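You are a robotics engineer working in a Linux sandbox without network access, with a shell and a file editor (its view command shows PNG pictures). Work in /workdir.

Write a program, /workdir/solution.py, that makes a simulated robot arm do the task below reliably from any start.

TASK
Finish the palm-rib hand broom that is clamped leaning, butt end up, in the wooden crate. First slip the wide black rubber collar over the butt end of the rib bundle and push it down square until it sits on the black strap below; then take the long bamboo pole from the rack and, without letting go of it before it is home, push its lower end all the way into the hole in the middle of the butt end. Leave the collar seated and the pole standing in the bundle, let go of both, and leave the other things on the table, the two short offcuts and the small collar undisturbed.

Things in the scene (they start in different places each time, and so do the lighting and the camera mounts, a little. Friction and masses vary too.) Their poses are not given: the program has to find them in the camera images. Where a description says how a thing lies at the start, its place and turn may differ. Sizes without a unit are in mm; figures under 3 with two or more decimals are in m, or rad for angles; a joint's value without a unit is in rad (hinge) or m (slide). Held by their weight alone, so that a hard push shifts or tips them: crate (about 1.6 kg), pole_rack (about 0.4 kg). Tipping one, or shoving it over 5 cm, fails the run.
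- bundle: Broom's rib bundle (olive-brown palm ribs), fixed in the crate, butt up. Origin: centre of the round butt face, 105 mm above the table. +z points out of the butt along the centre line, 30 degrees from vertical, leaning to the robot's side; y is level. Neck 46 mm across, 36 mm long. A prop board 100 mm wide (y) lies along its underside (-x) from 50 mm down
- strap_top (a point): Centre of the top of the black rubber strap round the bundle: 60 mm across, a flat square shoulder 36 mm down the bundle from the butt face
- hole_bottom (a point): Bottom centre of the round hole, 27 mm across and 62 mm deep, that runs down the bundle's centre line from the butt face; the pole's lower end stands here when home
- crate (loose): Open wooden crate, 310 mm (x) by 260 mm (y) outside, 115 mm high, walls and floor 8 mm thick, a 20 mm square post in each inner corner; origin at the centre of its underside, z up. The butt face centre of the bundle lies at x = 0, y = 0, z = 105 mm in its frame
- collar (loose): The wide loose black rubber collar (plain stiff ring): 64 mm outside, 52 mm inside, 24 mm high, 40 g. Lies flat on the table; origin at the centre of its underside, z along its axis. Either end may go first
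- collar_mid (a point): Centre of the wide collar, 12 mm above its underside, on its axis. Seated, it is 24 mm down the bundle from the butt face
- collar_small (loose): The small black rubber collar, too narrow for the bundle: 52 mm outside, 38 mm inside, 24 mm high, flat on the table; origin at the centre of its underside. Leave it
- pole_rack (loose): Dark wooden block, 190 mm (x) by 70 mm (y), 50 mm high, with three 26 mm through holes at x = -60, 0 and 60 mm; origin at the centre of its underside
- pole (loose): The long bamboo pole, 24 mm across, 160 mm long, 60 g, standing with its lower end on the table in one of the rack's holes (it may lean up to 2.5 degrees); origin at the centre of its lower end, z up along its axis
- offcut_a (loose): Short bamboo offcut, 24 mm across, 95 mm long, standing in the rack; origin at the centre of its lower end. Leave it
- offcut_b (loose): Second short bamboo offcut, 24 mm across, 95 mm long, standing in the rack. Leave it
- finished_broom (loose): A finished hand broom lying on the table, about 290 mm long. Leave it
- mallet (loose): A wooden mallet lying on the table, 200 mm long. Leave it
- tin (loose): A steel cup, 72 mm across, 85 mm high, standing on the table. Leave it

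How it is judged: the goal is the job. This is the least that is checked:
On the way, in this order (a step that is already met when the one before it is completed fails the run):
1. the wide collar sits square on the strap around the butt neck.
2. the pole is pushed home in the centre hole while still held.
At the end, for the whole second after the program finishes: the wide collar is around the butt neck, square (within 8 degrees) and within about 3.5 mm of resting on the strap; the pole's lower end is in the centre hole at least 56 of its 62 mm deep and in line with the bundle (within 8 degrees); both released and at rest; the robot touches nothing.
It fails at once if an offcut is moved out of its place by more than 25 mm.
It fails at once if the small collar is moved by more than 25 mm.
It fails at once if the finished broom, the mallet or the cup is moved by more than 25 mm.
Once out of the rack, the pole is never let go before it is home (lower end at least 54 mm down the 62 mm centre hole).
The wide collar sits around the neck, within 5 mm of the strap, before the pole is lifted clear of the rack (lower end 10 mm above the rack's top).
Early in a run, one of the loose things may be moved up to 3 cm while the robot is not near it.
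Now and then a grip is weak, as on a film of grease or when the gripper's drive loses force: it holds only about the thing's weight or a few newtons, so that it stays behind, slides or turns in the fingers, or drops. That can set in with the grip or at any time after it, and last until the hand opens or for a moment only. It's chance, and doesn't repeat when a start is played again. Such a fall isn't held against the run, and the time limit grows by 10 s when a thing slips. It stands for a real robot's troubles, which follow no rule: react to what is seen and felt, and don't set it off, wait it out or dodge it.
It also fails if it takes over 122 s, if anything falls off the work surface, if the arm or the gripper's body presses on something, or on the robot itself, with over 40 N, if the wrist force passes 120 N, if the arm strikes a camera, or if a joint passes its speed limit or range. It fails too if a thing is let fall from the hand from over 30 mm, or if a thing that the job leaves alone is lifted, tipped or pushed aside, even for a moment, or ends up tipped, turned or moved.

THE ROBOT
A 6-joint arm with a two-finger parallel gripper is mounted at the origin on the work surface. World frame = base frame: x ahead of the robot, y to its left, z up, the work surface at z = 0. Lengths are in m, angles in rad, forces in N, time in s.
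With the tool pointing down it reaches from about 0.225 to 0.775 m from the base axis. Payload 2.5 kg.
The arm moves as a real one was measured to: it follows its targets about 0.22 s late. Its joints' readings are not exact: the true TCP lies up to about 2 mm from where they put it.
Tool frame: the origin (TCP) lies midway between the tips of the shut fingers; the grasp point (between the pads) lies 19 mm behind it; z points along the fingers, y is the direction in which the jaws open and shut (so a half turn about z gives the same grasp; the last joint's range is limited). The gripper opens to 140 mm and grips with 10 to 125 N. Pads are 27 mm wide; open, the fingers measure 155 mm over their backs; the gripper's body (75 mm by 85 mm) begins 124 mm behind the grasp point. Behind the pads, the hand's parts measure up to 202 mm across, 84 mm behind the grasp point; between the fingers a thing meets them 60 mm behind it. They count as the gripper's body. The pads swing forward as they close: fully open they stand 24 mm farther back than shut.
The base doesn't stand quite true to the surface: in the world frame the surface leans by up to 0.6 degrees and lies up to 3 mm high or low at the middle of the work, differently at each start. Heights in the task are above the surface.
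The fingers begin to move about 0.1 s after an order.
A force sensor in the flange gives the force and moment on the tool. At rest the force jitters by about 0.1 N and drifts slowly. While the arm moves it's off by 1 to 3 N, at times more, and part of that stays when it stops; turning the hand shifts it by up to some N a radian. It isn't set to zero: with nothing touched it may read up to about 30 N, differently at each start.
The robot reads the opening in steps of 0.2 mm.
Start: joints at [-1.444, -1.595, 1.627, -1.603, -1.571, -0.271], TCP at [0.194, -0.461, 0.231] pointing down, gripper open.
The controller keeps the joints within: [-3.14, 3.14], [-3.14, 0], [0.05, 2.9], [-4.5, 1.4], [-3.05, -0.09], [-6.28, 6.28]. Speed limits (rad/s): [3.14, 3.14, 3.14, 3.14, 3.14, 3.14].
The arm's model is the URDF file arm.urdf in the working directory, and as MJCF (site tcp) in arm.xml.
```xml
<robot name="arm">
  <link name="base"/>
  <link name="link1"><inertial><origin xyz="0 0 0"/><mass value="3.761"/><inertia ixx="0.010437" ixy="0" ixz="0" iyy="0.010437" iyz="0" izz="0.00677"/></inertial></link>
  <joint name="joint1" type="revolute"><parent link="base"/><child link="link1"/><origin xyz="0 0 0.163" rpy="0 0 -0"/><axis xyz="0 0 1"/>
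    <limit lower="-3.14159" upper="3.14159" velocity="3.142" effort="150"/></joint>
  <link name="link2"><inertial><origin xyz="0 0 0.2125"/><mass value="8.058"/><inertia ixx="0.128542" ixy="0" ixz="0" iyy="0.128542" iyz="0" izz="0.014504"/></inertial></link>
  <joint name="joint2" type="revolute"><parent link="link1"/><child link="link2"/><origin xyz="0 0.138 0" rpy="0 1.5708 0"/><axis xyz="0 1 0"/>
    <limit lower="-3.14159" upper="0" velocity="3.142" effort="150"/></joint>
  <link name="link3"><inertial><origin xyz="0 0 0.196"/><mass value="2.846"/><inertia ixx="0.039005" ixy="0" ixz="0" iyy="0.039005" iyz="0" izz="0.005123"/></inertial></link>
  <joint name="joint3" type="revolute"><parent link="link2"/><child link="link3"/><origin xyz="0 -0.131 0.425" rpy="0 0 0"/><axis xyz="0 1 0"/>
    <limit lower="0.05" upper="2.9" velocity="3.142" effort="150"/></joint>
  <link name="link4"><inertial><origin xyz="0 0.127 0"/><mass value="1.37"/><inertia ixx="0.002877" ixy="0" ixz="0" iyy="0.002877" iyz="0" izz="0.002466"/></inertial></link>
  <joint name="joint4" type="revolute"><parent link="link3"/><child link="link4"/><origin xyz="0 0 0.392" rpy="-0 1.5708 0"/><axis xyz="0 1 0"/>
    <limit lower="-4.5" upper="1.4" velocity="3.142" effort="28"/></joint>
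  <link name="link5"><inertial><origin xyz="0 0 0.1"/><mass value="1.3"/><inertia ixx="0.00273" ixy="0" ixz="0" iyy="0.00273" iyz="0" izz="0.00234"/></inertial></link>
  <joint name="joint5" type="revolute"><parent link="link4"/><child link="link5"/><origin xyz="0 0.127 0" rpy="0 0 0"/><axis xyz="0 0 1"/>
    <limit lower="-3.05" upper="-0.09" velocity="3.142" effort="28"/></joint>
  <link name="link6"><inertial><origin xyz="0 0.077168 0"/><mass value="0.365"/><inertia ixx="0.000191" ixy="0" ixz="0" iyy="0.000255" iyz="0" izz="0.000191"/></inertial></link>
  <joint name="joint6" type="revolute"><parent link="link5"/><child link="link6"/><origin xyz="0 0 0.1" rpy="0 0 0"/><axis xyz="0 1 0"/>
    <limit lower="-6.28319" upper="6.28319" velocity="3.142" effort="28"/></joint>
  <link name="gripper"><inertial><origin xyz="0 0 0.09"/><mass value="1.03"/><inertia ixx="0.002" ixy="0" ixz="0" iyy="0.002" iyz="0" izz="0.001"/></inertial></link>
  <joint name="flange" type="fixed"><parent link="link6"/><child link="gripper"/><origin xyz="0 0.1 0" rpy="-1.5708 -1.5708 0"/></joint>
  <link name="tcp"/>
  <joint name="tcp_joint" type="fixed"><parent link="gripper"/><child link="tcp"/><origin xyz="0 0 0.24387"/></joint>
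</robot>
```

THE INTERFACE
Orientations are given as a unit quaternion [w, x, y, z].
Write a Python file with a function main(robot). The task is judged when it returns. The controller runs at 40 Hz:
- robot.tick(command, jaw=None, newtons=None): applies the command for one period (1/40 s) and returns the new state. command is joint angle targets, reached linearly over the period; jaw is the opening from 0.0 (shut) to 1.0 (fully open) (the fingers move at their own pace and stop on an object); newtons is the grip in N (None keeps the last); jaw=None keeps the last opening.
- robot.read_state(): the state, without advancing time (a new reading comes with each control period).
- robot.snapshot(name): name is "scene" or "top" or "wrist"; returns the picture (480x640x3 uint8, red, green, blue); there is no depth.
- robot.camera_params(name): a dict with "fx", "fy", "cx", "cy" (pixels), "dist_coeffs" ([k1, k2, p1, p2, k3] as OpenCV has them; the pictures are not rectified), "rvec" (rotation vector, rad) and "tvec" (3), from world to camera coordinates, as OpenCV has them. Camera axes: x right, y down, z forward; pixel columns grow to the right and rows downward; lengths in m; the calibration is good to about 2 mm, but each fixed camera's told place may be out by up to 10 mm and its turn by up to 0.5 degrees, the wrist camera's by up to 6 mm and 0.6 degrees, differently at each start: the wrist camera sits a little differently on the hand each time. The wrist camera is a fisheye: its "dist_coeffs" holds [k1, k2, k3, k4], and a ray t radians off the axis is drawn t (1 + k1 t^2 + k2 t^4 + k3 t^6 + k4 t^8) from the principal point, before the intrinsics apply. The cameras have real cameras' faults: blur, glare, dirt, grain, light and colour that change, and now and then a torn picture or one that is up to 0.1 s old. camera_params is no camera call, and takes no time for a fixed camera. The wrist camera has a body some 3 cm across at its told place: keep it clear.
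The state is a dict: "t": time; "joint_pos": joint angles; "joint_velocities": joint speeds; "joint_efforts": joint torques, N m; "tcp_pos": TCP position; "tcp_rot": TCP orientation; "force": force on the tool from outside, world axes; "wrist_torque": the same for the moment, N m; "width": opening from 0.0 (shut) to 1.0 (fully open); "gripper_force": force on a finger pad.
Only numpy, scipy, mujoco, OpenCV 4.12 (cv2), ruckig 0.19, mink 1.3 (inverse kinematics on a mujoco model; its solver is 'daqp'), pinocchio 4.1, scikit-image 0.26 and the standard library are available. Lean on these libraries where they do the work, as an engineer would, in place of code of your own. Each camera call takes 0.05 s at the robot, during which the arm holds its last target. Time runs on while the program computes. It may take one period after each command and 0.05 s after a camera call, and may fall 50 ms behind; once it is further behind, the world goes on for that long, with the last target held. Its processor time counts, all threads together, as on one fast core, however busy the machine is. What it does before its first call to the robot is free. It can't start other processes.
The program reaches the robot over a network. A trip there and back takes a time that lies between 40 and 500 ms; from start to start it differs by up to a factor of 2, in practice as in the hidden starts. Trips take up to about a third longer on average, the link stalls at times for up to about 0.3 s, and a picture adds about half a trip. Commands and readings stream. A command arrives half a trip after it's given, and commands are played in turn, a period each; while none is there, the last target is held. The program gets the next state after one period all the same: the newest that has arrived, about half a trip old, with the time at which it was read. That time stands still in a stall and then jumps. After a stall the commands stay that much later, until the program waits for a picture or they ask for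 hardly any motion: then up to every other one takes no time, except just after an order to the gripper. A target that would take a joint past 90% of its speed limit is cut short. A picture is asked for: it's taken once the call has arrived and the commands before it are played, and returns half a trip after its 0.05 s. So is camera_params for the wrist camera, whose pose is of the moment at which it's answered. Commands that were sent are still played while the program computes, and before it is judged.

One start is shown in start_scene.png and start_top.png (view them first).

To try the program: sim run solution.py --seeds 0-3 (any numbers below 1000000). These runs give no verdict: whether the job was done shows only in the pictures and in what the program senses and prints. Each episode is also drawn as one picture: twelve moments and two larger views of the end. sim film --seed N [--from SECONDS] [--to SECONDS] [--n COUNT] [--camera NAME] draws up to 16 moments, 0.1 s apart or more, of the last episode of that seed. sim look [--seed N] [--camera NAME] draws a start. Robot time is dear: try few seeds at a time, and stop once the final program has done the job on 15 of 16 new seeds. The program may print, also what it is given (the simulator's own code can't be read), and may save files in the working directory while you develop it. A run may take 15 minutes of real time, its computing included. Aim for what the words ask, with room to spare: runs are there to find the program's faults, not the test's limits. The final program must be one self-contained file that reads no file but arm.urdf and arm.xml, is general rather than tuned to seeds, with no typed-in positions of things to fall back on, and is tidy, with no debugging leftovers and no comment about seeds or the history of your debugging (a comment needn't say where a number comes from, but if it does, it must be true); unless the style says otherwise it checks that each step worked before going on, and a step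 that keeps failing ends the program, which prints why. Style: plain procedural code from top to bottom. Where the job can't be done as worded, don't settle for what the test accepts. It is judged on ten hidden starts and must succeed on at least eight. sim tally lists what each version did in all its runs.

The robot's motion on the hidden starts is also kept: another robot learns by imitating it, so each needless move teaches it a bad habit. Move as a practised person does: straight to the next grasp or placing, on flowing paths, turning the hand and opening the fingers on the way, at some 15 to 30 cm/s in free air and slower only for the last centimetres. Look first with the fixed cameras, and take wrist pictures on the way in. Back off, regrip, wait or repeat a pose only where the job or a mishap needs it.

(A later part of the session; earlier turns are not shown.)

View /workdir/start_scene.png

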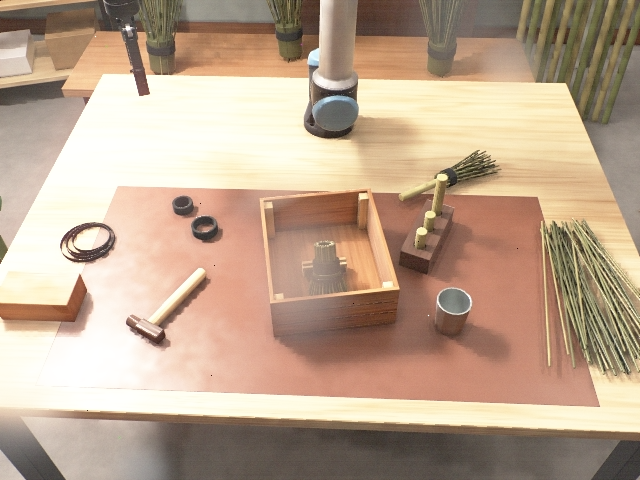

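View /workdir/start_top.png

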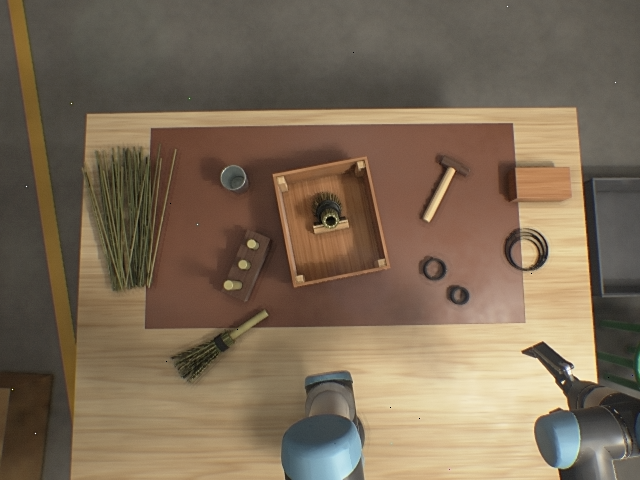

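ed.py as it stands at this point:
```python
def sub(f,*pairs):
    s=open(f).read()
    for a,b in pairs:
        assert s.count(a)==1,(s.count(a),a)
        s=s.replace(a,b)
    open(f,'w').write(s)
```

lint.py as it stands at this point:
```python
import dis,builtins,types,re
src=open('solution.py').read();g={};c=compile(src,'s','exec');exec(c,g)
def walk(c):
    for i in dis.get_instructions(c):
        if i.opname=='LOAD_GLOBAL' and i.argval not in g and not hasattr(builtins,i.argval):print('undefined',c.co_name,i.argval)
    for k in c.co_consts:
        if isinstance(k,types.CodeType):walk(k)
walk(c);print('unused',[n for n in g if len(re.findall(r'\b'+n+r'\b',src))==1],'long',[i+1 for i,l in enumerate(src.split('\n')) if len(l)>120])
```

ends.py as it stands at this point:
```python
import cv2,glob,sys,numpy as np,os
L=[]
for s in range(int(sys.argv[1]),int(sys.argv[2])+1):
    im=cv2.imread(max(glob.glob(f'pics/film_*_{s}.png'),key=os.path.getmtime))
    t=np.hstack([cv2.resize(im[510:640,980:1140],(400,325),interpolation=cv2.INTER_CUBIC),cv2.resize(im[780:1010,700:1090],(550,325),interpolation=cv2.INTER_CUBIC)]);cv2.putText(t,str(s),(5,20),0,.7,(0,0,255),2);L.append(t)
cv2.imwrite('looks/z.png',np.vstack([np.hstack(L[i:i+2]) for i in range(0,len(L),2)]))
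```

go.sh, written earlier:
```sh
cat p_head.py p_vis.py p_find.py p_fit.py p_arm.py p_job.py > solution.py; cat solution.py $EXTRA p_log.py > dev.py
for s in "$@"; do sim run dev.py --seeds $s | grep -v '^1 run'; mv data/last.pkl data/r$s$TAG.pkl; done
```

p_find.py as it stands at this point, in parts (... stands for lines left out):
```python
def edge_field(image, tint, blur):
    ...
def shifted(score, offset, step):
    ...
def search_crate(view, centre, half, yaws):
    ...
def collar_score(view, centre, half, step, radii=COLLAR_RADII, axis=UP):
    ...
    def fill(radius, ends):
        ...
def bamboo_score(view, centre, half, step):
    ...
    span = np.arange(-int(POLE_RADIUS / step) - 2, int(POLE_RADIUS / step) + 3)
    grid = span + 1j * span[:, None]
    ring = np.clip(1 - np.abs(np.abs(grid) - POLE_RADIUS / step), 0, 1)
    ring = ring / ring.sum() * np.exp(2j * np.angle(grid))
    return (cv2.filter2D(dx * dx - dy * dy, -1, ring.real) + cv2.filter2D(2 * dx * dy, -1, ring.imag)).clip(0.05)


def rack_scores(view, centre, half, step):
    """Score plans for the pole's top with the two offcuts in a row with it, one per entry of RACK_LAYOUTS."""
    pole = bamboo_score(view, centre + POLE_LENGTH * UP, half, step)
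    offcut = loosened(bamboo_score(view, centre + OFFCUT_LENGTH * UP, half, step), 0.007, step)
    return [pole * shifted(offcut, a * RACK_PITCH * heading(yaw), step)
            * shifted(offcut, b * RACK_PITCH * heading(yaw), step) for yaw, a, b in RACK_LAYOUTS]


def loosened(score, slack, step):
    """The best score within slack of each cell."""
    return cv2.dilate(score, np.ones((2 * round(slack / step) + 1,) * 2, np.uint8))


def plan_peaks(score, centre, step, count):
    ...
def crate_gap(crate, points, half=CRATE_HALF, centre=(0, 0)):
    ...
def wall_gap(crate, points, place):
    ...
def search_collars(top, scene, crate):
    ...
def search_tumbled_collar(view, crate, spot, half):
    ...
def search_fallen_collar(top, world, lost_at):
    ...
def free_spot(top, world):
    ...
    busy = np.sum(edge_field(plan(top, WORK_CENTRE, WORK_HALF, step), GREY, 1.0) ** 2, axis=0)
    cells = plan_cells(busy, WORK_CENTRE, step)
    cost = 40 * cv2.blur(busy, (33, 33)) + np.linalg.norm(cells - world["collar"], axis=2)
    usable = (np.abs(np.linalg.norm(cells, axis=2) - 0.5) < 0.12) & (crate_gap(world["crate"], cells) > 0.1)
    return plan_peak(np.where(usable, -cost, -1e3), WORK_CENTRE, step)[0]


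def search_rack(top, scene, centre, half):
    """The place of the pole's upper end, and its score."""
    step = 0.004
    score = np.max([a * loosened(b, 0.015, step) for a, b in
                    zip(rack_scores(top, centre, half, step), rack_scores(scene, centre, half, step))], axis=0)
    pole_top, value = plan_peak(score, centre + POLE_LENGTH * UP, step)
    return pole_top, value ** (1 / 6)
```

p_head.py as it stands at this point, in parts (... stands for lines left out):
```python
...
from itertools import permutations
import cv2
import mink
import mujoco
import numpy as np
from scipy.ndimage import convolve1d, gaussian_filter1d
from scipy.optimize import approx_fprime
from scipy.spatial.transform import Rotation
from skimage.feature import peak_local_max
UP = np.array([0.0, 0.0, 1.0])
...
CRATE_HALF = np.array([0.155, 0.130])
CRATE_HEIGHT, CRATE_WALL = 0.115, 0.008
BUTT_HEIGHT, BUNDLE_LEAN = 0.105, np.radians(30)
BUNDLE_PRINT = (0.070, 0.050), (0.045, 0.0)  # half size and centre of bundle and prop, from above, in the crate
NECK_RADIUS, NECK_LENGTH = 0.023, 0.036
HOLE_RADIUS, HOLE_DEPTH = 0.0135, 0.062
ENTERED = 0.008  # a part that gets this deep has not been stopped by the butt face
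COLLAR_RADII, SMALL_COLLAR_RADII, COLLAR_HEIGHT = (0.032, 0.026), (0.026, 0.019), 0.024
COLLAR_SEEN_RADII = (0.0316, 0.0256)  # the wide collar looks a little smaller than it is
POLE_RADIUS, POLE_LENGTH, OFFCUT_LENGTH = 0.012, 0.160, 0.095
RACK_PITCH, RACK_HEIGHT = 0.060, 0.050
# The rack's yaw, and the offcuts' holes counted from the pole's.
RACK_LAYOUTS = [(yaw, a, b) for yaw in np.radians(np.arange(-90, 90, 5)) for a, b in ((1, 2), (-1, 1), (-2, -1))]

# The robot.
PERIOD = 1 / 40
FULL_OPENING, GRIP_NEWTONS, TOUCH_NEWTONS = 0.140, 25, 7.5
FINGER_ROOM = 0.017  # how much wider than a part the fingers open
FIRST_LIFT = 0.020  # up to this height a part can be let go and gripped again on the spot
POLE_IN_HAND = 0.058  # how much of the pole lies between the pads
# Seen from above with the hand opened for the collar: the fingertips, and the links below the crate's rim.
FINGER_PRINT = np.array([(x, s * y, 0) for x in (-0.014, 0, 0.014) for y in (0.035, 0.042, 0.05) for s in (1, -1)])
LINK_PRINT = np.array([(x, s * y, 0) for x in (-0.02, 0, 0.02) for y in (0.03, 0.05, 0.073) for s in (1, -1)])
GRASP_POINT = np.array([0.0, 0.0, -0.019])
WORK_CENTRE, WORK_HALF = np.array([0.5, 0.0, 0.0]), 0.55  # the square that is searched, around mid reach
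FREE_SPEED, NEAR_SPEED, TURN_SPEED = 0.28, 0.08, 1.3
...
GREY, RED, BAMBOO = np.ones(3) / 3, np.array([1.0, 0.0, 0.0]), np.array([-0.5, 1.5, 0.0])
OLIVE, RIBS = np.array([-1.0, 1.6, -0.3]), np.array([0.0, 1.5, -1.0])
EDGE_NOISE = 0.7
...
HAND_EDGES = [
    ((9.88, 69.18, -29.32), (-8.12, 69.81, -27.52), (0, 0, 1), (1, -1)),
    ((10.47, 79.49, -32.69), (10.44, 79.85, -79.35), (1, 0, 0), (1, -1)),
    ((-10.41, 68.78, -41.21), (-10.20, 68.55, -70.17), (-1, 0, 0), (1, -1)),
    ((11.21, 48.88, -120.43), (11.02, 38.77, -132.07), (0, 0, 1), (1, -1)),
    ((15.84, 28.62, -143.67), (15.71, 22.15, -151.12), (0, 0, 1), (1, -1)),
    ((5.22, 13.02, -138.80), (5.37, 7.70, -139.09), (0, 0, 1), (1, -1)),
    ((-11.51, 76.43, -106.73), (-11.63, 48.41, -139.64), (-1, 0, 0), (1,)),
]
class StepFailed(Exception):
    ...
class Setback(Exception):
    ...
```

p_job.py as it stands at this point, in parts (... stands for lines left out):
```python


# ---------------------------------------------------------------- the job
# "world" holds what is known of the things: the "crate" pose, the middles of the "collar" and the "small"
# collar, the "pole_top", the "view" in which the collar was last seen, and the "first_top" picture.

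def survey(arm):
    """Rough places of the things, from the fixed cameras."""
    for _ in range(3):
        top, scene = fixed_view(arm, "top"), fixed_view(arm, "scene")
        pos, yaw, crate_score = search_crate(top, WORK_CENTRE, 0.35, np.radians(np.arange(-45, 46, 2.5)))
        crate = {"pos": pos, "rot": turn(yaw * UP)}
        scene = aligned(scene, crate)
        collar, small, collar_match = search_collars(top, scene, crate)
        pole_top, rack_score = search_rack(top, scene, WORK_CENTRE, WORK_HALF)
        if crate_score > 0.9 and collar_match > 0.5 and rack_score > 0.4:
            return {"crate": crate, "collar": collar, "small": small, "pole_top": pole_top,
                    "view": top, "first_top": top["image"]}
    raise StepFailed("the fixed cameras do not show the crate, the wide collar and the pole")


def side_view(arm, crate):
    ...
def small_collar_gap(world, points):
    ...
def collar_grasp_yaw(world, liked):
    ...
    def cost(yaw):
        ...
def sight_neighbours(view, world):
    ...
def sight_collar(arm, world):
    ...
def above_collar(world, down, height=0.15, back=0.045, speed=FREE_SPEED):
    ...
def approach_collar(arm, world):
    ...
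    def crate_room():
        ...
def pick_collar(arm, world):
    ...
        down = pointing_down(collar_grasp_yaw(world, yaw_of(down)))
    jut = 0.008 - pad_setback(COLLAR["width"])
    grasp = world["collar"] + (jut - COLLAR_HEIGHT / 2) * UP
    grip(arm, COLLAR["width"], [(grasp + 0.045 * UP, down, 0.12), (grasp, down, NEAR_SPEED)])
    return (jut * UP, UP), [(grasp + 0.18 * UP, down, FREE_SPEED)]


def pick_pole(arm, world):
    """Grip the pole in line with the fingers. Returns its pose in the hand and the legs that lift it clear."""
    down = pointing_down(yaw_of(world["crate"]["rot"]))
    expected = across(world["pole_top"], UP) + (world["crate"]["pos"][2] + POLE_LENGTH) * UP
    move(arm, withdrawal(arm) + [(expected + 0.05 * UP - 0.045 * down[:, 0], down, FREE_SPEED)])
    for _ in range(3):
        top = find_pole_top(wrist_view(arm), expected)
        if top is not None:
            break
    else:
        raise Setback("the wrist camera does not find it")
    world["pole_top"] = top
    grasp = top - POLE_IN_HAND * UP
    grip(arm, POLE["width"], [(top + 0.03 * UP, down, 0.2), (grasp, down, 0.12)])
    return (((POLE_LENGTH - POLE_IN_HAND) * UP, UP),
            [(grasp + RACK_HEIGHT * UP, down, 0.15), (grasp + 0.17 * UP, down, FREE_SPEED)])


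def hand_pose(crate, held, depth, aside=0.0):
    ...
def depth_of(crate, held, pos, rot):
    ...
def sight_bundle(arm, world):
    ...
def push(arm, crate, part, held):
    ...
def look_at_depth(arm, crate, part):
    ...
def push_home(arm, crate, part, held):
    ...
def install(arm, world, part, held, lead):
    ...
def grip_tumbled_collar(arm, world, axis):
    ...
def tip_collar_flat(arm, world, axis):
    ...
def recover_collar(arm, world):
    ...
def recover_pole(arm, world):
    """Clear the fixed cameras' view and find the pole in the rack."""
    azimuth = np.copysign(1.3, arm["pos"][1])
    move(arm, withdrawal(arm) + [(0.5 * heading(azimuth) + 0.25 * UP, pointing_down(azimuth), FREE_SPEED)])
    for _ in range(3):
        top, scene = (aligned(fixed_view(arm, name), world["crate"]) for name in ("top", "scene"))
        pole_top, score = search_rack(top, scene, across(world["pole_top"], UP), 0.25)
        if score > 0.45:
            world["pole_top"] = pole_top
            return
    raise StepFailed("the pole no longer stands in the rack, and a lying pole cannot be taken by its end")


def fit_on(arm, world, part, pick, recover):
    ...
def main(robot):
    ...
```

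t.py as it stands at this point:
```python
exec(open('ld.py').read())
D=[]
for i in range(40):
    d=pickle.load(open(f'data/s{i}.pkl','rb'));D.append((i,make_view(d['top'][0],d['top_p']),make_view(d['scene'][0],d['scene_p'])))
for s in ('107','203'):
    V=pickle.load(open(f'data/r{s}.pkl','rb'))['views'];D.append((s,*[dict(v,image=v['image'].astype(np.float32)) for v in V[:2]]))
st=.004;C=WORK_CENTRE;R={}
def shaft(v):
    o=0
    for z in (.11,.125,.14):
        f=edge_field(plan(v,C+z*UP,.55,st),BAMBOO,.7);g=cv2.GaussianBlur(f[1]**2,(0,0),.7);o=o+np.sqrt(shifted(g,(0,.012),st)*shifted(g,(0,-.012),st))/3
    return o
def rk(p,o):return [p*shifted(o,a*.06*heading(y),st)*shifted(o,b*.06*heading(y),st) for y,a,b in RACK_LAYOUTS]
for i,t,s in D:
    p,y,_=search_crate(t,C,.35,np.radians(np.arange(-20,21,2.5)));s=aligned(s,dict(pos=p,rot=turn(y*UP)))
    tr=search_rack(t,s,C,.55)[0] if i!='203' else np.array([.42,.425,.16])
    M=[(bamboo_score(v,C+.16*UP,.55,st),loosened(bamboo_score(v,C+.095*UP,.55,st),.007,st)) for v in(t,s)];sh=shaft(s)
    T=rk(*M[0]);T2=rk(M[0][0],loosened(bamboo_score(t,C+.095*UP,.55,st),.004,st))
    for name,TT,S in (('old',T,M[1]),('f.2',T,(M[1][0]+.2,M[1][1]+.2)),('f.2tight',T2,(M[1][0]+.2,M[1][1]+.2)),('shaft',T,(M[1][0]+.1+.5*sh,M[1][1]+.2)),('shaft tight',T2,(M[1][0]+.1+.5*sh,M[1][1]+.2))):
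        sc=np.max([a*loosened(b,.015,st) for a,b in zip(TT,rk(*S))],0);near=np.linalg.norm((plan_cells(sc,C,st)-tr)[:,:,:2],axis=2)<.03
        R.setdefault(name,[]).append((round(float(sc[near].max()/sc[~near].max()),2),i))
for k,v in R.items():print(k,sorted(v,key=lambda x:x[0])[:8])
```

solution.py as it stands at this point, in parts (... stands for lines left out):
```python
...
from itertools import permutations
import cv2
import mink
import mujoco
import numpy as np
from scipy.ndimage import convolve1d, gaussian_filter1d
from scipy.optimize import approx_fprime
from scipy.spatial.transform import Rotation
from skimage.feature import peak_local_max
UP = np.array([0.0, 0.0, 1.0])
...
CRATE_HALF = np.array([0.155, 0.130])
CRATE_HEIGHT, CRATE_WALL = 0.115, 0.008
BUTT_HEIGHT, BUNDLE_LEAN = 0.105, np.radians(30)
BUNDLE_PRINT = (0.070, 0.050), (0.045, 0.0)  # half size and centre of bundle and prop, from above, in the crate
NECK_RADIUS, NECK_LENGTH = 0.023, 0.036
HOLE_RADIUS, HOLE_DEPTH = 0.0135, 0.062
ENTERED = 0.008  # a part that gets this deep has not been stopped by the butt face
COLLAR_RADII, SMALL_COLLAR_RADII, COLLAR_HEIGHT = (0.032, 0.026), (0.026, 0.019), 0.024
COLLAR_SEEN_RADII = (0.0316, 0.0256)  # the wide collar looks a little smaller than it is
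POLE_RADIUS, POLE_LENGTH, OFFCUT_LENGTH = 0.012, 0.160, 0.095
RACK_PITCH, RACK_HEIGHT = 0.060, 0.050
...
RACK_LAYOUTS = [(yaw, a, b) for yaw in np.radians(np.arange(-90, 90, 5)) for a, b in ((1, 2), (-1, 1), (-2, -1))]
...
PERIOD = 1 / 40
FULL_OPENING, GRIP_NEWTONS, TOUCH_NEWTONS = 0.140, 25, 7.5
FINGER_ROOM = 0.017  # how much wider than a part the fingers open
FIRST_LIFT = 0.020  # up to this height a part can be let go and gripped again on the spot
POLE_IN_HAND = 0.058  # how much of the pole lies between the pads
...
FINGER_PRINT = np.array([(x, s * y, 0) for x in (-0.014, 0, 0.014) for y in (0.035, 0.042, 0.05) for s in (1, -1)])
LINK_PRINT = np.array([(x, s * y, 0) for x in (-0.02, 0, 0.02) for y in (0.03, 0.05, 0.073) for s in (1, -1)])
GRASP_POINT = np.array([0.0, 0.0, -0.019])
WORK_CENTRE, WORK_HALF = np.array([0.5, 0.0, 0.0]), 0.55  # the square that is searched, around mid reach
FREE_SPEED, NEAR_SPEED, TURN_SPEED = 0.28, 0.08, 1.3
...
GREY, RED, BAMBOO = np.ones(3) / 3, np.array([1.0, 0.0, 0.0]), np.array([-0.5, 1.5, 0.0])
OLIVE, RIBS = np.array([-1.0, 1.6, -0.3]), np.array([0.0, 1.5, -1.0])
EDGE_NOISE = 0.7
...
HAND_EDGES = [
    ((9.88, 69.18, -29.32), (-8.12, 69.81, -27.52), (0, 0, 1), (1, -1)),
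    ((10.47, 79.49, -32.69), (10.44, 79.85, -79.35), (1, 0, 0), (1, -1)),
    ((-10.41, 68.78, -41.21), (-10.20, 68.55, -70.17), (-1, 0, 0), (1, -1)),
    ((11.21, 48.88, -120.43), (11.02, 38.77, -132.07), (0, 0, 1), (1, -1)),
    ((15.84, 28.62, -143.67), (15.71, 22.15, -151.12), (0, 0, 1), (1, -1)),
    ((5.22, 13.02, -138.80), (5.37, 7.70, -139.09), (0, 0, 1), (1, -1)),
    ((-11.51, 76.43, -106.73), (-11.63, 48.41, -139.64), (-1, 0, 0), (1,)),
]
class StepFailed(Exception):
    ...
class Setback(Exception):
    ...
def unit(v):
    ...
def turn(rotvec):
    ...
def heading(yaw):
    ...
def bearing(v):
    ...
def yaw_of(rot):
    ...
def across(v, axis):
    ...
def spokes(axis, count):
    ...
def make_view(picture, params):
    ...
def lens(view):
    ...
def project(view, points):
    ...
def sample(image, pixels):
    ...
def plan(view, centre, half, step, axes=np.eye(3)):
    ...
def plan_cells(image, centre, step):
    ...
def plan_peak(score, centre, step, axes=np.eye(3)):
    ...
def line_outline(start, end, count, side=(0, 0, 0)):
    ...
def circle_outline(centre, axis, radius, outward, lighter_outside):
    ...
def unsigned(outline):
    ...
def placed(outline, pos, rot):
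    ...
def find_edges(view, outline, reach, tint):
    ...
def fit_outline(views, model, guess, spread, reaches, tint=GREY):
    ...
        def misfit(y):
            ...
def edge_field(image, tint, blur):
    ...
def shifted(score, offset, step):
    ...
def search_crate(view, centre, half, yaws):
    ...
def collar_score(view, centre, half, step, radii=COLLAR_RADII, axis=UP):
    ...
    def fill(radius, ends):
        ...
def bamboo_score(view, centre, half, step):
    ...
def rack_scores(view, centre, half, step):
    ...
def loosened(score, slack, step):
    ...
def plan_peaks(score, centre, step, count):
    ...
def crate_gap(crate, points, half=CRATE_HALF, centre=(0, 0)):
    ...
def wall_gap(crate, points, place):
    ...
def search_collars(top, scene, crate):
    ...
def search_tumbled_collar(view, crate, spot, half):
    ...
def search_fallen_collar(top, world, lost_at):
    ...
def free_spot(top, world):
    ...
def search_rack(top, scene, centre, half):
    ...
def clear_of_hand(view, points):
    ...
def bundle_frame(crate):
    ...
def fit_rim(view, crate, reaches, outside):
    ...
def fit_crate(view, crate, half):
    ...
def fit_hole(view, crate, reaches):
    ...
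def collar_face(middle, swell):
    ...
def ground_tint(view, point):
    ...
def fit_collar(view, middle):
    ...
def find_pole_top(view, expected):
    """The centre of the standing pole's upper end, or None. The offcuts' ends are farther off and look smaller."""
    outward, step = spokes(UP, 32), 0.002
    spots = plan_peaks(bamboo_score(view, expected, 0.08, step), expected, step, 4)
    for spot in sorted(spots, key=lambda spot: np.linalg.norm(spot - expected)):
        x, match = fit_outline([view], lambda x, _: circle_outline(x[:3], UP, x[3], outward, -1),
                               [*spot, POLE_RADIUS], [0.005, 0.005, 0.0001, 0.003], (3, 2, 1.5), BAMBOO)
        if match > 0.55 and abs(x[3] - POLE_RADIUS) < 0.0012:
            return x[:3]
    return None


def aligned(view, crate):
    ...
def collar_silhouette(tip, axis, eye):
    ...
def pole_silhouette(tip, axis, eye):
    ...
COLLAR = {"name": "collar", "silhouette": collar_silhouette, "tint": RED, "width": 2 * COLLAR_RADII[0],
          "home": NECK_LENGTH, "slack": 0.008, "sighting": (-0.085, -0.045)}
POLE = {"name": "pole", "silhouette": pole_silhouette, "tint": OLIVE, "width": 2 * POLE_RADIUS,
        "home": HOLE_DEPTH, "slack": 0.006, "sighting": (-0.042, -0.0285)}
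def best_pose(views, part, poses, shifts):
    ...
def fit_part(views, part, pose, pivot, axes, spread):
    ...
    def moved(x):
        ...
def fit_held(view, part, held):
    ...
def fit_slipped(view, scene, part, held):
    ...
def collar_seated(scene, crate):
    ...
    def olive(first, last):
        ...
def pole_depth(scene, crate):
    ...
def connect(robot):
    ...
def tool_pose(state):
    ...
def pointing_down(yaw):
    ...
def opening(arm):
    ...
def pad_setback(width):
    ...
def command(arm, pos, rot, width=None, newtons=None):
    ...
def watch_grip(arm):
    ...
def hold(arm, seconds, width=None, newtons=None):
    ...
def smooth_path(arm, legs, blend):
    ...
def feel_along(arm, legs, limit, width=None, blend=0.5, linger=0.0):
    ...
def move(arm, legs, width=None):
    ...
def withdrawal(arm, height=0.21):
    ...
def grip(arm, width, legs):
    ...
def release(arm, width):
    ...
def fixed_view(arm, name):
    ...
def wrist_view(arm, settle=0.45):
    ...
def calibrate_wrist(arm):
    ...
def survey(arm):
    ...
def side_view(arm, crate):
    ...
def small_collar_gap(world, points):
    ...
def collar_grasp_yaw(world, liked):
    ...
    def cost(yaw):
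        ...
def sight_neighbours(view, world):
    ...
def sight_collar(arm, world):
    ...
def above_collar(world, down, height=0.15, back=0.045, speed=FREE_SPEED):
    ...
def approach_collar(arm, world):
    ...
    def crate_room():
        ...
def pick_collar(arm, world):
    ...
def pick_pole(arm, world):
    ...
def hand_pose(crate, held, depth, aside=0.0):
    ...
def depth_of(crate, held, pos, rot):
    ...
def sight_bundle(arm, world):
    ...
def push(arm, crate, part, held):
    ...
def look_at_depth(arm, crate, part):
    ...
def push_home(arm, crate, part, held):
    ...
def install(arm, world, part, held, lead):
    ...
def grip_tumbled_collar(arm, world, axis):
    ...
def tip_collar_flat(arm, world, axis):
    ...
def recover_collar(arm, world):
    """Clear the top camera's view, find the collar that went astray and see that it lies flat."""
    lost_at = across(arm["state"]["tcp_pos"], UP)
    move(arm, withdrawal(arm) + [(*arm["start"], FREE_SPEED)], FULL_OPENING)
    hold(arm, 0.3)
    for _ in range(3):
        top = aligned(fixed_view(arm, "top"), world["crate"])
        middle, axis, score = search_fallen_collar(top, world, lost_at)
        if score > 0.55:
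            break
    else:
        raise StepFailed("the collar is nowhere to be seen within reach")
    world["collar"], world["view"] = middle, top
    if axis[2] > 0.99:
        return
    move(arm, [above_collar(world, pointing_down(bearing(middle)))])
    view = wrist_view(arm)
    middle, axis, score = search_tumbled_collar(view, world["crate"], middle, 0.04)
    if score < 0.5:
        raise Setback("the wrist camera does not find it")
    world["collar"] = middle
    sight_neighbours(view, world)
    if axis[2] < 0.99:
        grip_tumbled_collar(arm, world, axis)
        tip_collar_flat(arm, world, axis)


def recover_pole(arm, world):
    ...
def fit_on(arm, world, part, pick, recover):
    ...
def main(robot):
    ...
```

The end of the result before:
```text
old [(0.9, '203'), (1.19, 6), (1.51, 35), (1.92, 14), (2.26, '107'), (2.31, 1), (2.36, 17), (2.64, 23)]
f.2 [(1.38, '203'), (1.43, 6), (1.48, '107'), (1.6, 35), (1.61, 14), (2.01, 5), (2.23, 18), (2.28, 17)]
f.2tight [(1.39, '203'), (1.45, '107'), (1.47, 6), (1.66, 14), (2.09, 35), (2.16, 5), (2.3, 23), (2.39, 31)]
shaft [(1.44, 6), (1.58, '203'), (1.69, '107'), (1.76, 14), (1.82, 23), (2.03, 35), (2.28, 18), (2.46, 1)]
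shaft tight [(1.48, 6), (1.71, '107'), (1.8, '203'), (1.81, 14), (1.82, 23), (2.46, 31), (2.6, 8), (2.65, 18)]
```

```bash
cd /workdir; python - <<'E'
from ed import sub
s=open('p_find.py').read()
a=s.index('def rack_scores');b=s.index('def loosened');c=s.index('def search_rack')
s=s[:a]+'''def shaft_score(view, centre, half, step):
    """Score plan for the two flanks of a stick that stands taller than the offcuts, seen from the side."""
    flank, score = unit(np.cross(UP, centre - view["pos"])), 0
    for height in (0.11, 0.125, 0.14):
        field = edge_field(plan(view, centre + height * UP, half, step), BAMBOO, 0.7)
        edges = cv2.GaussianBlur(np.tensordot(np.float32(flank[:2]), field, 1) ** 2, (0, 0), 0.7)
        score += np.sqrt(shifted(edges, POLE_RADIUS * flank, step) * shifted(edges, -POLE_RADIUS * flank, step)) / 3
    return score


def in_a_row(pole, offcut, offsets, step):
    """Score plan for the pole with an offcut at each of the offsets."""
    return pole * shifted(offcut, offsets[0], step) * shifted(offcut, offsets[1], step)


'''+s[b:c]+'''def search_rack(top, scene, centre, half):
    """The places of the rack's three holes, the pole's first, and the top view's score for them."""
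    step = 0.004
    pole, side_pole, offcut, side_offcut = (bamboo_score(view, centre + length * UP, half, step)
                                            for length in (POLE_LENGTH, OFFCUT_LENGTH) for view in (top, scene))
    offcut = loosened(offcut, step, step)
    # The scene view has a vote but no veto: there the pole's end can vanish against the pale table.
    side_pole = side_pole + 0.5 * shaft_score(scene, centre, half, step) + 0.1
    side_offcut = loosened(side_offcut, 2 * step, step) + 0.2
    scores = [in_a_row(pole, offcut, offsets, step) * loosened(in_a_row(side_pole, side_offcut, offsets, step),
                                                               0.015, step) for offsets in RACK_LAYOUTS]
    score, offsets = max(zip(scores, RACK_LAYOUTS), key=lambda pair: pair[0].max())
    hole, _ = plan_peak(score, centre, step)
    return [hole, *(hole + offsets)], np.cbrt(in_a_row(pole, offcut, offsets, step).flat[score.argmax()])
'''
open('p_find.py','w').write(s)
s=open('p_head.py').read()
a=s.index("# The rack's yaw");b=s.index('\n# The robot.')
s=s[:a]+'''# The offcuts' places relative to the pole, for each turn of the rack and each hole that the pole may be in.
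RACK_LAYOUTS = [RACK_PITCH * np.outer(holes, [np.cos(yaw), np.sin(yaw), 0])
                for yaw in np.radians(np.arange(-90, 90, 5)) for holes in ((2, 1), (-1, 1), (-2, -1))]
'''+s[b:]
open('p_head.py','w').write(s)
s=open('p_job.py').read()
a=s.index('    expected = across(world["pole_top"]');b=s.index('    grasp = top - POLE_IN')
s=s[:a]+'    top = sight_pole(arm, world, down)\n'+s[b:]
s=s.replace('def pick_pole','''def sight_pole(arm, world, down):
    """The centre of the pole's upper end. If the expected hole has no pole in it, the other two are tried."""
    for hole in world["holes"]:
        expected = hole + (world["crate"]["pos"][2] + POLE_LENGTH) * UP
        move(arm, withdrawal(arm) + [(expected + 0.05 * UP - 0.045 * down[:, 0], down, FREE_SPEED)])
        for _ in range(2):
            top = find_pole_top(wrist_view(arm), expected)
            if top is not None:
                world["holes"] = [across(top, UP)]
                return top
    raise Setback("the wrist camera does not find it")


def pick_pole''')
open('p_job.py','w').write(s)
sub('p_job.py',('pole_top, rack_score =','holes, rack_score ='),('"pole_top": pole_top,','"holes": holes,'),('rack_score > 0.4','rack_score > 0.25'),
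('''pole_top, score = search_rack(top, scene, across(world["pole_top"], UP), 0.25)''','''holes, score = search_rack(top, scene, world["holes"][0], 0.25)'''),('''score > 0.45:
            world["pole_top"] = pole_top''','''score > 0.4:
            world["holes"] = holes'''),('the "pole_top", the "view"','the rack\'s "holes", the "view"'))
E
bash go.sh; python lint.py; cat > t.py <<'E'
exec(open('ld.py').read())
o=[]
for i in list(range(40))+['107','203']:
    if isinstance(i,int):d=pickle.load(open(f'data/s{i}.pkl','rb'));t,s=make_view(d['top'][0],d['top_p']),make_view(d['scene'][0],d['scene_p'])
    else:t,s=[dict(v,image=v['image'].astype(np.float32)) for v in pickle.load(open(f'data/r{i}.pkl','rb'))['views'][:2]]
    p,y,_=search_crate(t,WORK_CENTRE,.35,np.radians(np.arange(-20,21,2.5)));h,v=search_rack(t,aligned(s,dict(pos=p,rot=turn(y*UP))),WORK_CENTRE,.55);print(i,h[0][:2],'%.2f'%v,end=' | ')
print()
_f2=fit_outline
def fit_outline(*a):
    x,m=_f2(*a)
    if m>.45:print('(%.1f %.2f)'%(x[3]*1e3,m),end='')
    return x,0
for s,n,a,r in calls('0 1 7 35 2 5 11 17 21 27 37 107 203 8f 9f 12f 13f 36f'.split(),('find_pole_top',)):
    print(s,end=' ');find_pole_top(*a);print()
E
python t.py
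```

```text
unused ['main'] long []
0 [0.54 0.44] 0.74 | 1 [0.51 0.26] 0.88 | 2 [0.51 0.26] 0.81 | 3 [0.53 0.28] 0.81 | 4 [0.55 0.4 ] 0.76 | 5 [0.37 0.38] 0.90 | 6 [0.46 0.27] 0.83 | 7 [0.47 0.23] 0.79 | 8 [0.48 0.32] 0.78 | 9 [0.49 0.41] 0.86 | 10 [0.54 0.36] 0.78 | 11 [0.57 0.19] 0.82 | 12 [0.44 0.37] 0.92 | 13 [0.43 0.42] 0.83 | 14 [0.37 0.42] 0.81 | 15 [0.55 0.34] 0.84 | 16 [0.5  0.26] 0.84 | 17 [0.63 0.29] 0.83 | 18 [0.52 0.35] 0.87 | 19 [0.56 0.35] 0.82 | 20 [0.67 0.24] 0.85 | 21 [0.46 0.2 ] 0.87 | 22 [0.6  0.38] 0.86 | 23 [0.5  0.38] 0.78 | 24 [0.56 0.42] 0.79 | 25 [0.5  0.39] 0.84 | 26 [0.58 0.25] 0.85 | 27 [0.5  0.36] 0.79 | 28 [0.51 0.33] 0.76 | 29 [0.44 0.31] 0.83 | 30 [0.44 0.32] 0.83 | 31 [0.36 0.28] 0.80 | 32 [0.57 0.36] 0.85 | 33 [0.52 0.28] 0.87 | 34 [0.49 0.24] 0.87 | 35 [0.66 0.29] 0.82 | 36 [0.52 0.22] 0.89 | 37 [0.42 0.29] 0.84 | 38 [0.51 0.28] 0.90 | 39 [0.54 0.36] 0.83 | 107 [0.48 0.4 ] 0.79 | 203 [0.42 0.45] 0.64 | 
0 (12.5 0.83)(10.2 0.83)
1 (11.5 0.96)(9.5 0.92)
7 (11.9 0.86)(9.6 0.91)
35 (12.1 0.91)(10.2 0.90)
2 (11.6 0.90)(9.5 0.98)
5 (11.9 0.90)(9.7 0.97)
11 (11.9 0.92)(9.6 0.96)(13.2 0.45)
17 (11.8 0.90)(9.7 0.92)
21 (11.7 0.91)(9.7 0.97)
27 (11.8 0.83)(9.5 0.90)
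37 (11.9 0.83)(9.8 0.90)(9.5 0.99)
107 (11.7 0.91)(9.7 0.96)(9.0 0.55)
203 (9.6 0.91)
203 (9.5 0.92)
203 (9.6 0.92)
8f (11.7 0.85)(9.6 0.93)
9f (11.5 0.95)
12f (11.4 0.92)(9.5 0.93)
12f (11.4 0.92)(9.5 0.90)(8.1 0.70)
13f (11.6 0.94)(9.6 0.94)(9.5 0.99)
36f (11.8 0.94)(9.7 0.91)
```

```bash
cd /workdir; python - <<'E'
from ed import sub
sub('p_job.py',('''score > 0.4:
            world["holes"]''','''score > 0.55:
            world["holes"]'''))
sub('p_fit.py',('match > 0.55 and abs','match > 0.62 and abs'))
E
bash go.sh; python lint.py; sim run solution.py --seeds 203 | grep -v drawn; sim run solution.py --seeds 300-307 | grep -v drawn; python ends.py 300 307
```

View /workdir/looks/z.png

```text
unused ['main'] long []
seed 203: ran (29.7 s, 0.42 s of it while the program computed)
  peaks (forces smoothed over 0.04 s; joint_speed as a share of its limit): {'wrist_N': 29.05, 'joint_speed': 0.23}
  printed:
    The collar is seated and the pole is home.
1 run
seed 300: ran (32.57 s, 0.41 s of it while the program computed)
  peaks (forces smoothed over 0.04 s; joint_speed as a share of its limit): {'wrist_N': 15.1, 'joint_speed': 0.33}
  printed:
    Setback with the collar: the grip went slack.
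    The collar is seated and the pole is home.
seed 301: ran (30.31 s, 0.4 s of it while the program computed)
  peaks (forces smoothed over 0.04 s; joint_speed as a share of its limit): {'wrist_N': 25.01, 'joint_speed': 0.38}
  printed:
    The collar is seated and the pole is home.
seed 302: ran (30.36 s, 0.41 s of it while the program computed)
  peaks (forces smoothed over 0.04 s; joint_speed as a share of its limit): {'wrist_N': 17.21, 'joint_speed': 0.26}
  printed:
    The collar is seated and the pole is home.
seed 303: ran (30.38 s, 0.42 s of it while the program computed)
  peaks (forces smoothed over 0.04 s; joint_speed as a share of its limit): {'wrist_N': 24.55, 'joint_speed': 0.32}
  printed:
    The collar is seated and the pole is home.
seed 304: ran (31.71 s, 0.45 s of it while the program computed)
  peaks (forces smoothed over 0.04 s; joint_speed as a share of its limit): {'wrist_N': 16.02, 'joint_speed': 0.26}
  printed:
    Setback with the pole: the grip went slack.
    The collar is seated and the pole is home.
seed 305: ran (29.58 s, 0.38 s of it while the program computed)
  peaks (forces smoothed over 0.04 s; joint_speed as a share of its limit): {'wrist_N': 30.88, 'joint_speed': 0.35}
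  printed:
    The collar is seated and the pole is home.
seed 306: ran (31.53 s, 0.47 s of it while the program computed)
  peaks (forces smoothed over 0.04 s; joint_speed as a share of its limit): {'wrist_N': 16.22, 'joint_speed': 0.29}
  printed:
    The collar is seated and the pole is home.
seed 307: ran (31.25 s, 0.42 s of it while the program computed)
  peaks (forces smoothed over 0.04 s; joint_speed as a share of its limit): {'wrist_N': 25.76, 'joint_speed': 0.4}
  printed:
    The collar is seated and the pole is home.
8 run
```

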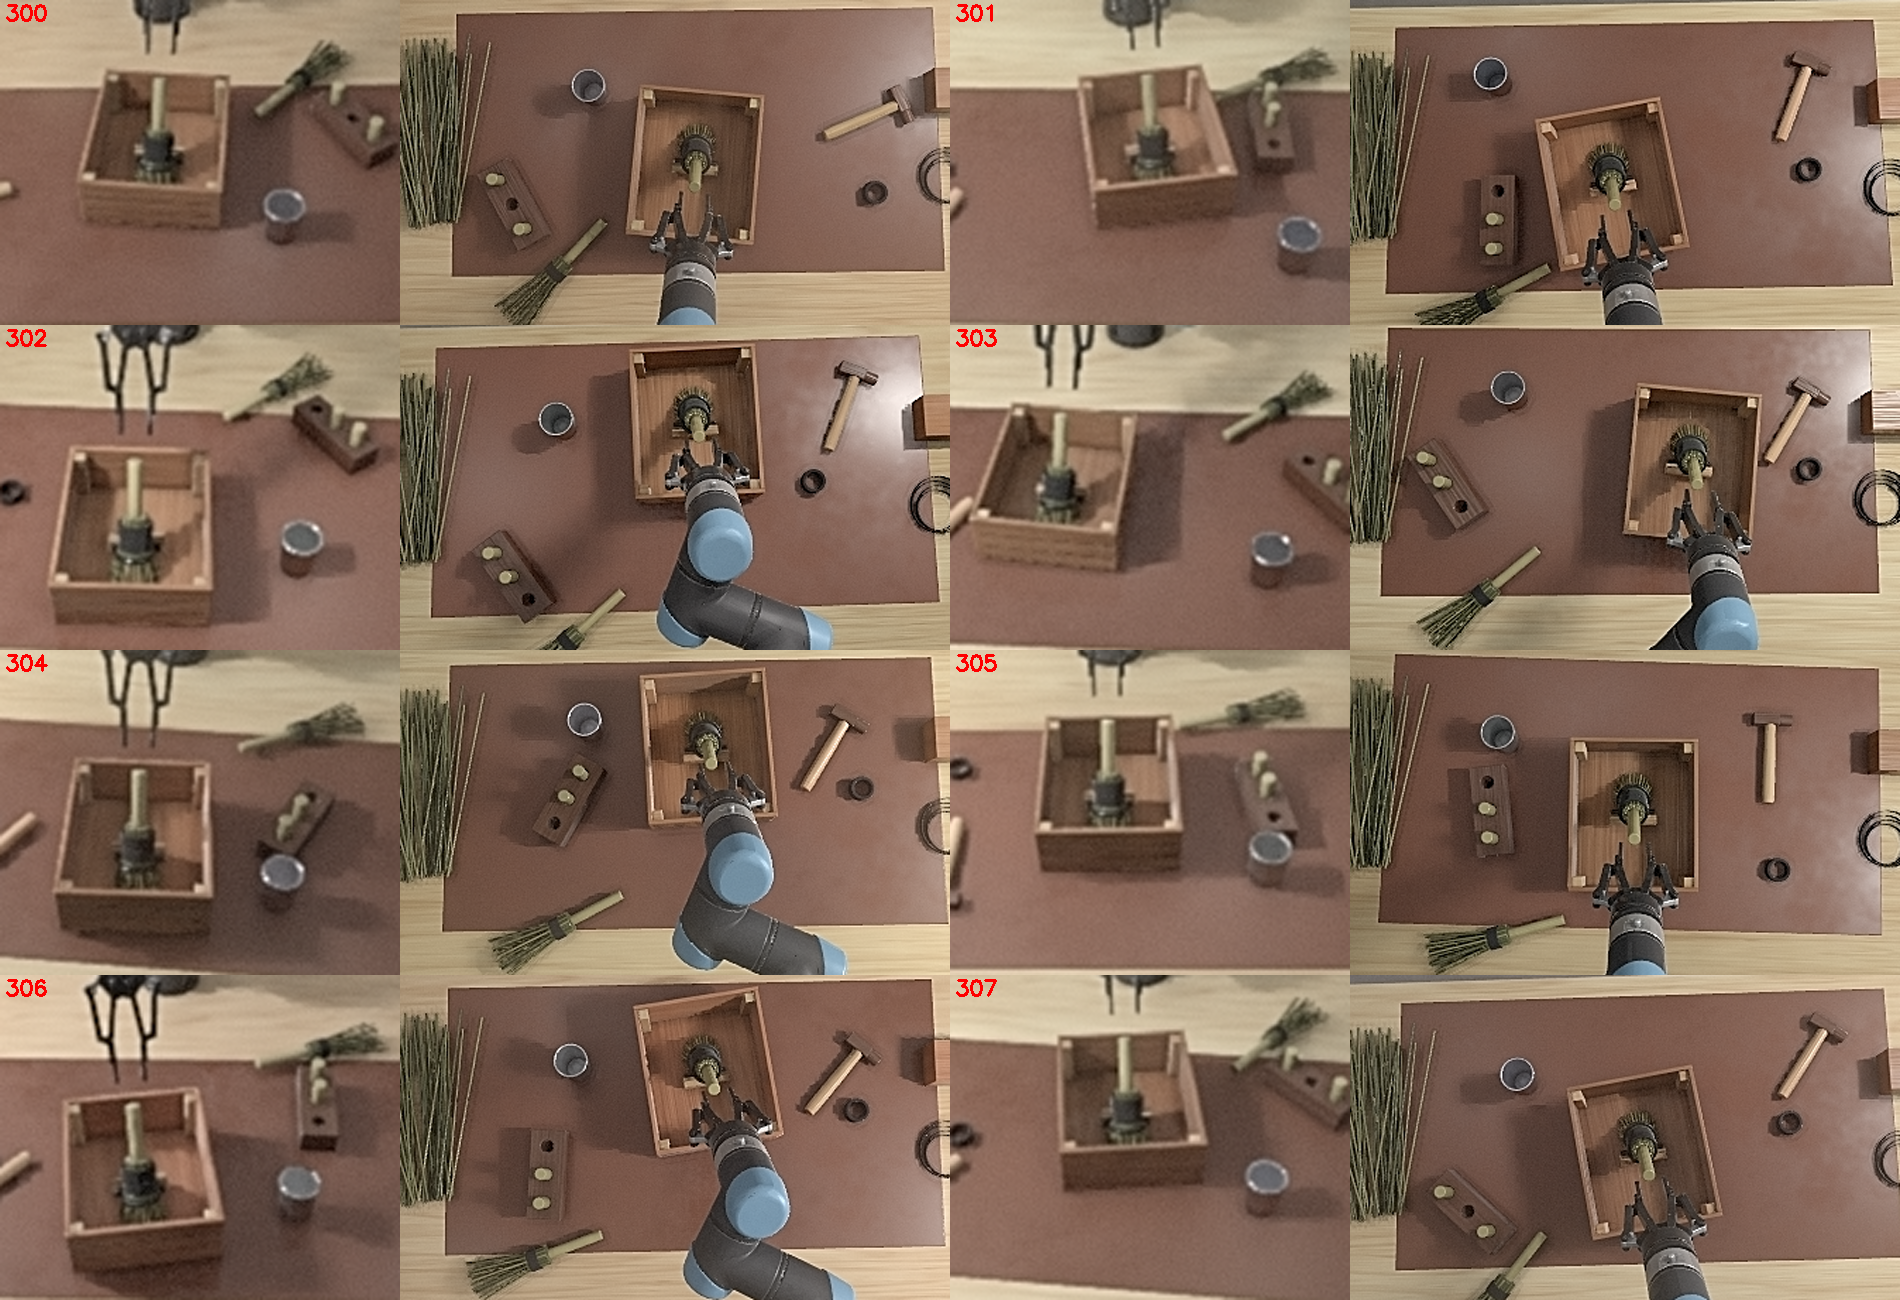

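```bash
cd /workdir; sim run solution.py --seeds 308-315 | grep -v drawn; python ends.py 308 315; sim tally | tail -22; grep -n -i 'seed\|pickle\|open(' solution.py; wc -l solution.py
```

View /workdir/looks/z.png

```text
seed 308: ran (30.22 s, 0.42 s of it while the program computed)
  peaks (forces smoothed over 0.04 s; joint_speed as a share of its limit): {'wrist_N': 19.17, 'joint_speed': 0.23}
  printed:
    The collar is seated and the pole is home.
seed 309: ran (28.7 s, 0.42 s of it while the program computed)
  peaks (forces smoothed over 0.04 s; joint_speed as a share of its limit): {'wrist_N': 19.84, 'joint_speed': 0.27}
  printed:
    The collar is seated and the pole is home.
seed 310: ran (29.21 s, 0.41 s of it while the program computed)
  peaks (forces smoothed over 0.04 s; joint_speed as a share of its limit): {'wrist_N': 23.28, 'joint_speed': 0.25}
  printed:
    Setback with the collar: the grip went slack.
    The collar is seated and the pole is home.
seed 311: ran (30.37 s, 0.38 s of it while the program computed)
  peaks (forces smoothed over 0.04 s; joint_speed as a share of its limit): {'wrist_N': 22.36, 'joint_speed': 0.39}
  printed:
    The collar is seated and the pole is home.
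seed 312: ran (32.92 s, 0.97 s of it while the program computed)
  peaks (forces smoothed over 0.04 s; joint_speed as a share of its limit): {'wrist_N': 29.76, 'joint_speed': 0.31}
  printed:
    The collar is seated and the pole is home.
seed 313: ran (30.85 s, 0.39 s of it while the program computed)
  peaks (forces smoothed over 0.04 s; joint_speed as a share of its limit): {'wrist_N': 25.77, 'joint_speed': 0.27}
  printed:
    The collar is seated and the pole is home.
seed 314: ran (31.08 s, 0.42 s of it while the program computed)
  peaks (forces smoothed over 0.04 s; joint_speed as a share of its limit): {'wrist_N': 17.75, 'joint_speed': 0.41}
  printed:
    The collar is seated and the pole is home.
seed 315: ran (29.98 s, 0.42 s of it while the program computed)
  peaks (forces smoothed over 0.04 s; joint_speed as a share of its limit): {'wrist_N': 17.32, 'joint_speed': 0.39}
  printed:
    The collar is seated and the pole is home.
8 run
versions 1-17: 65 runs
version 18, dev.py: 1 runs, on seeds 10; peak wrist force 10 N, highest fall 33 mm, largest shift of a thing to be left alone 0 mm
version 19, dev.py: 1 runs, on seeds 10; peak wrist force 10 N, highest fall 33 mm, largest shift of a thing to be left alone 0 mm
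version 20, dev.py: 1 runs, on seeds 12; peak wrist force 32 N, highest fall 5 mm, largest shift of a thing to be left alone 0 mm
version 21, dev.py: 1 runs, on seeds 13; peak wrist force 38 N, highest fall 0 mm, largest shift of a thing to be left alone 0 mm
version 22, dev.py: 1 runs, on seeds 13; peak wrist force 15 N, highest fall 0 mm, largest shift of a thing to be left alone 0 mm
version 23, dev.py: 1 runs, on seeds 36; peak wrist force 42 N, highest fall 0 mm, largest shift of a thing to be left alone 0 mm
version 24, solution.py: 8 runs, on seeds 100-107; peak wrist force 122 N, highest fall 0 mm, largest shift of a thing to be left alone 0 mm
version 25, dev.py: 1 runs, on seeds 107; peak wrist force 2 N, highest fall 0 mm, largest shift of a thing to be left alone 0 mm
version 26, dev.py: 4 runs, on seeds 0,35,37,107; peak wrist force 25 N, highest fall 0 mm, largest shift of a thing to be left alone 0 mm
version 27, solution.py: 8 runs, on seeds 200-207; peak wrist force 26 N, highest fall 0 mm, largest shift of a thing to be left alone 0 mm
version 28, dev.py: 1 runs, on seeds 203; peak wrist force 17 N, highest fall 0 mm, largest shift of a thing to be left alone 0 mm
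version 29, solution.py as it stands: 17 runs, on seeds 203,300-315; peak wrist force 31 N, highest fall 1 mm, largest shift of a thing to be left alone 0 mm
1091 solution.py
```

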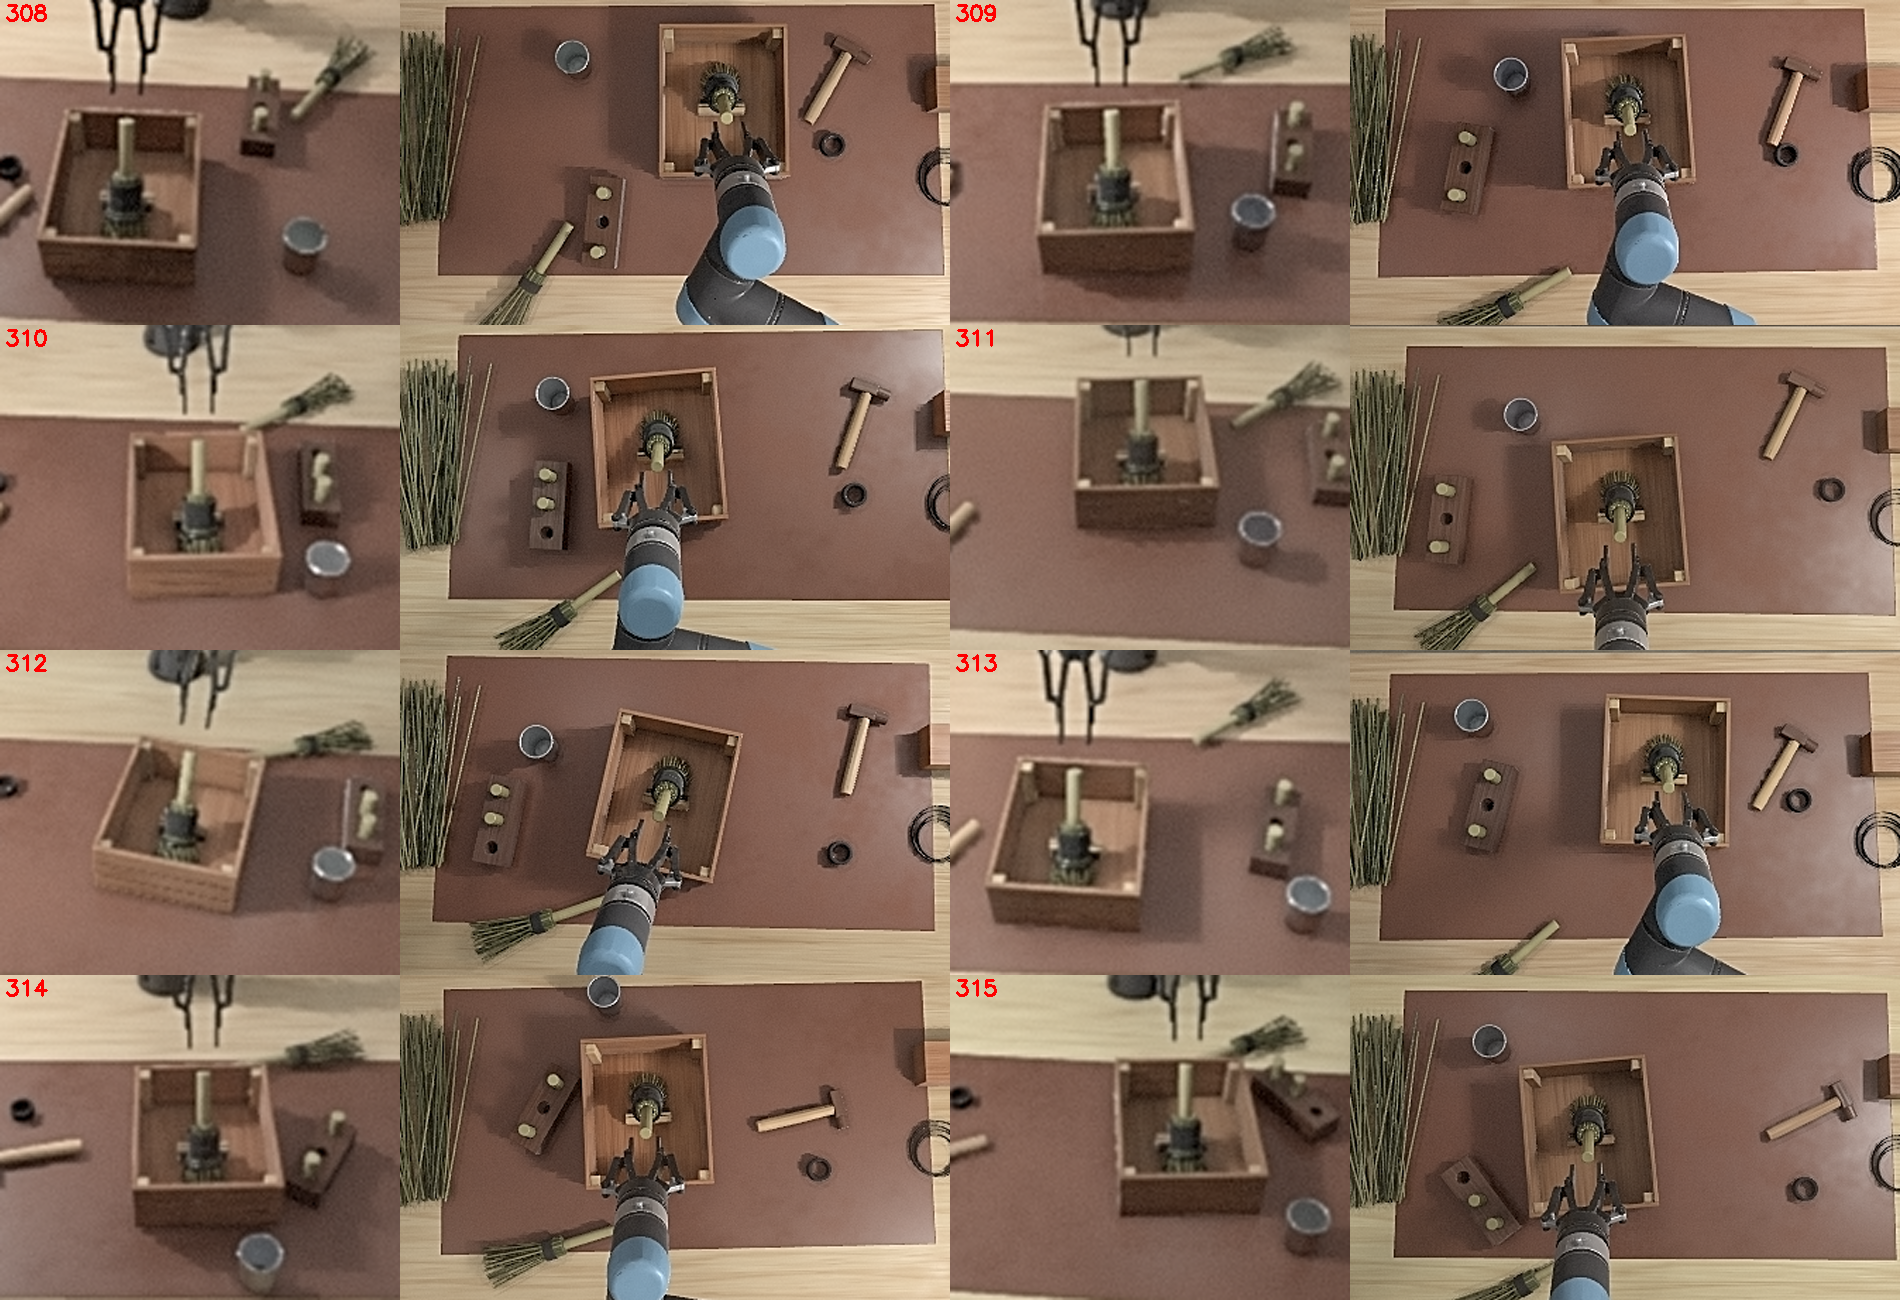

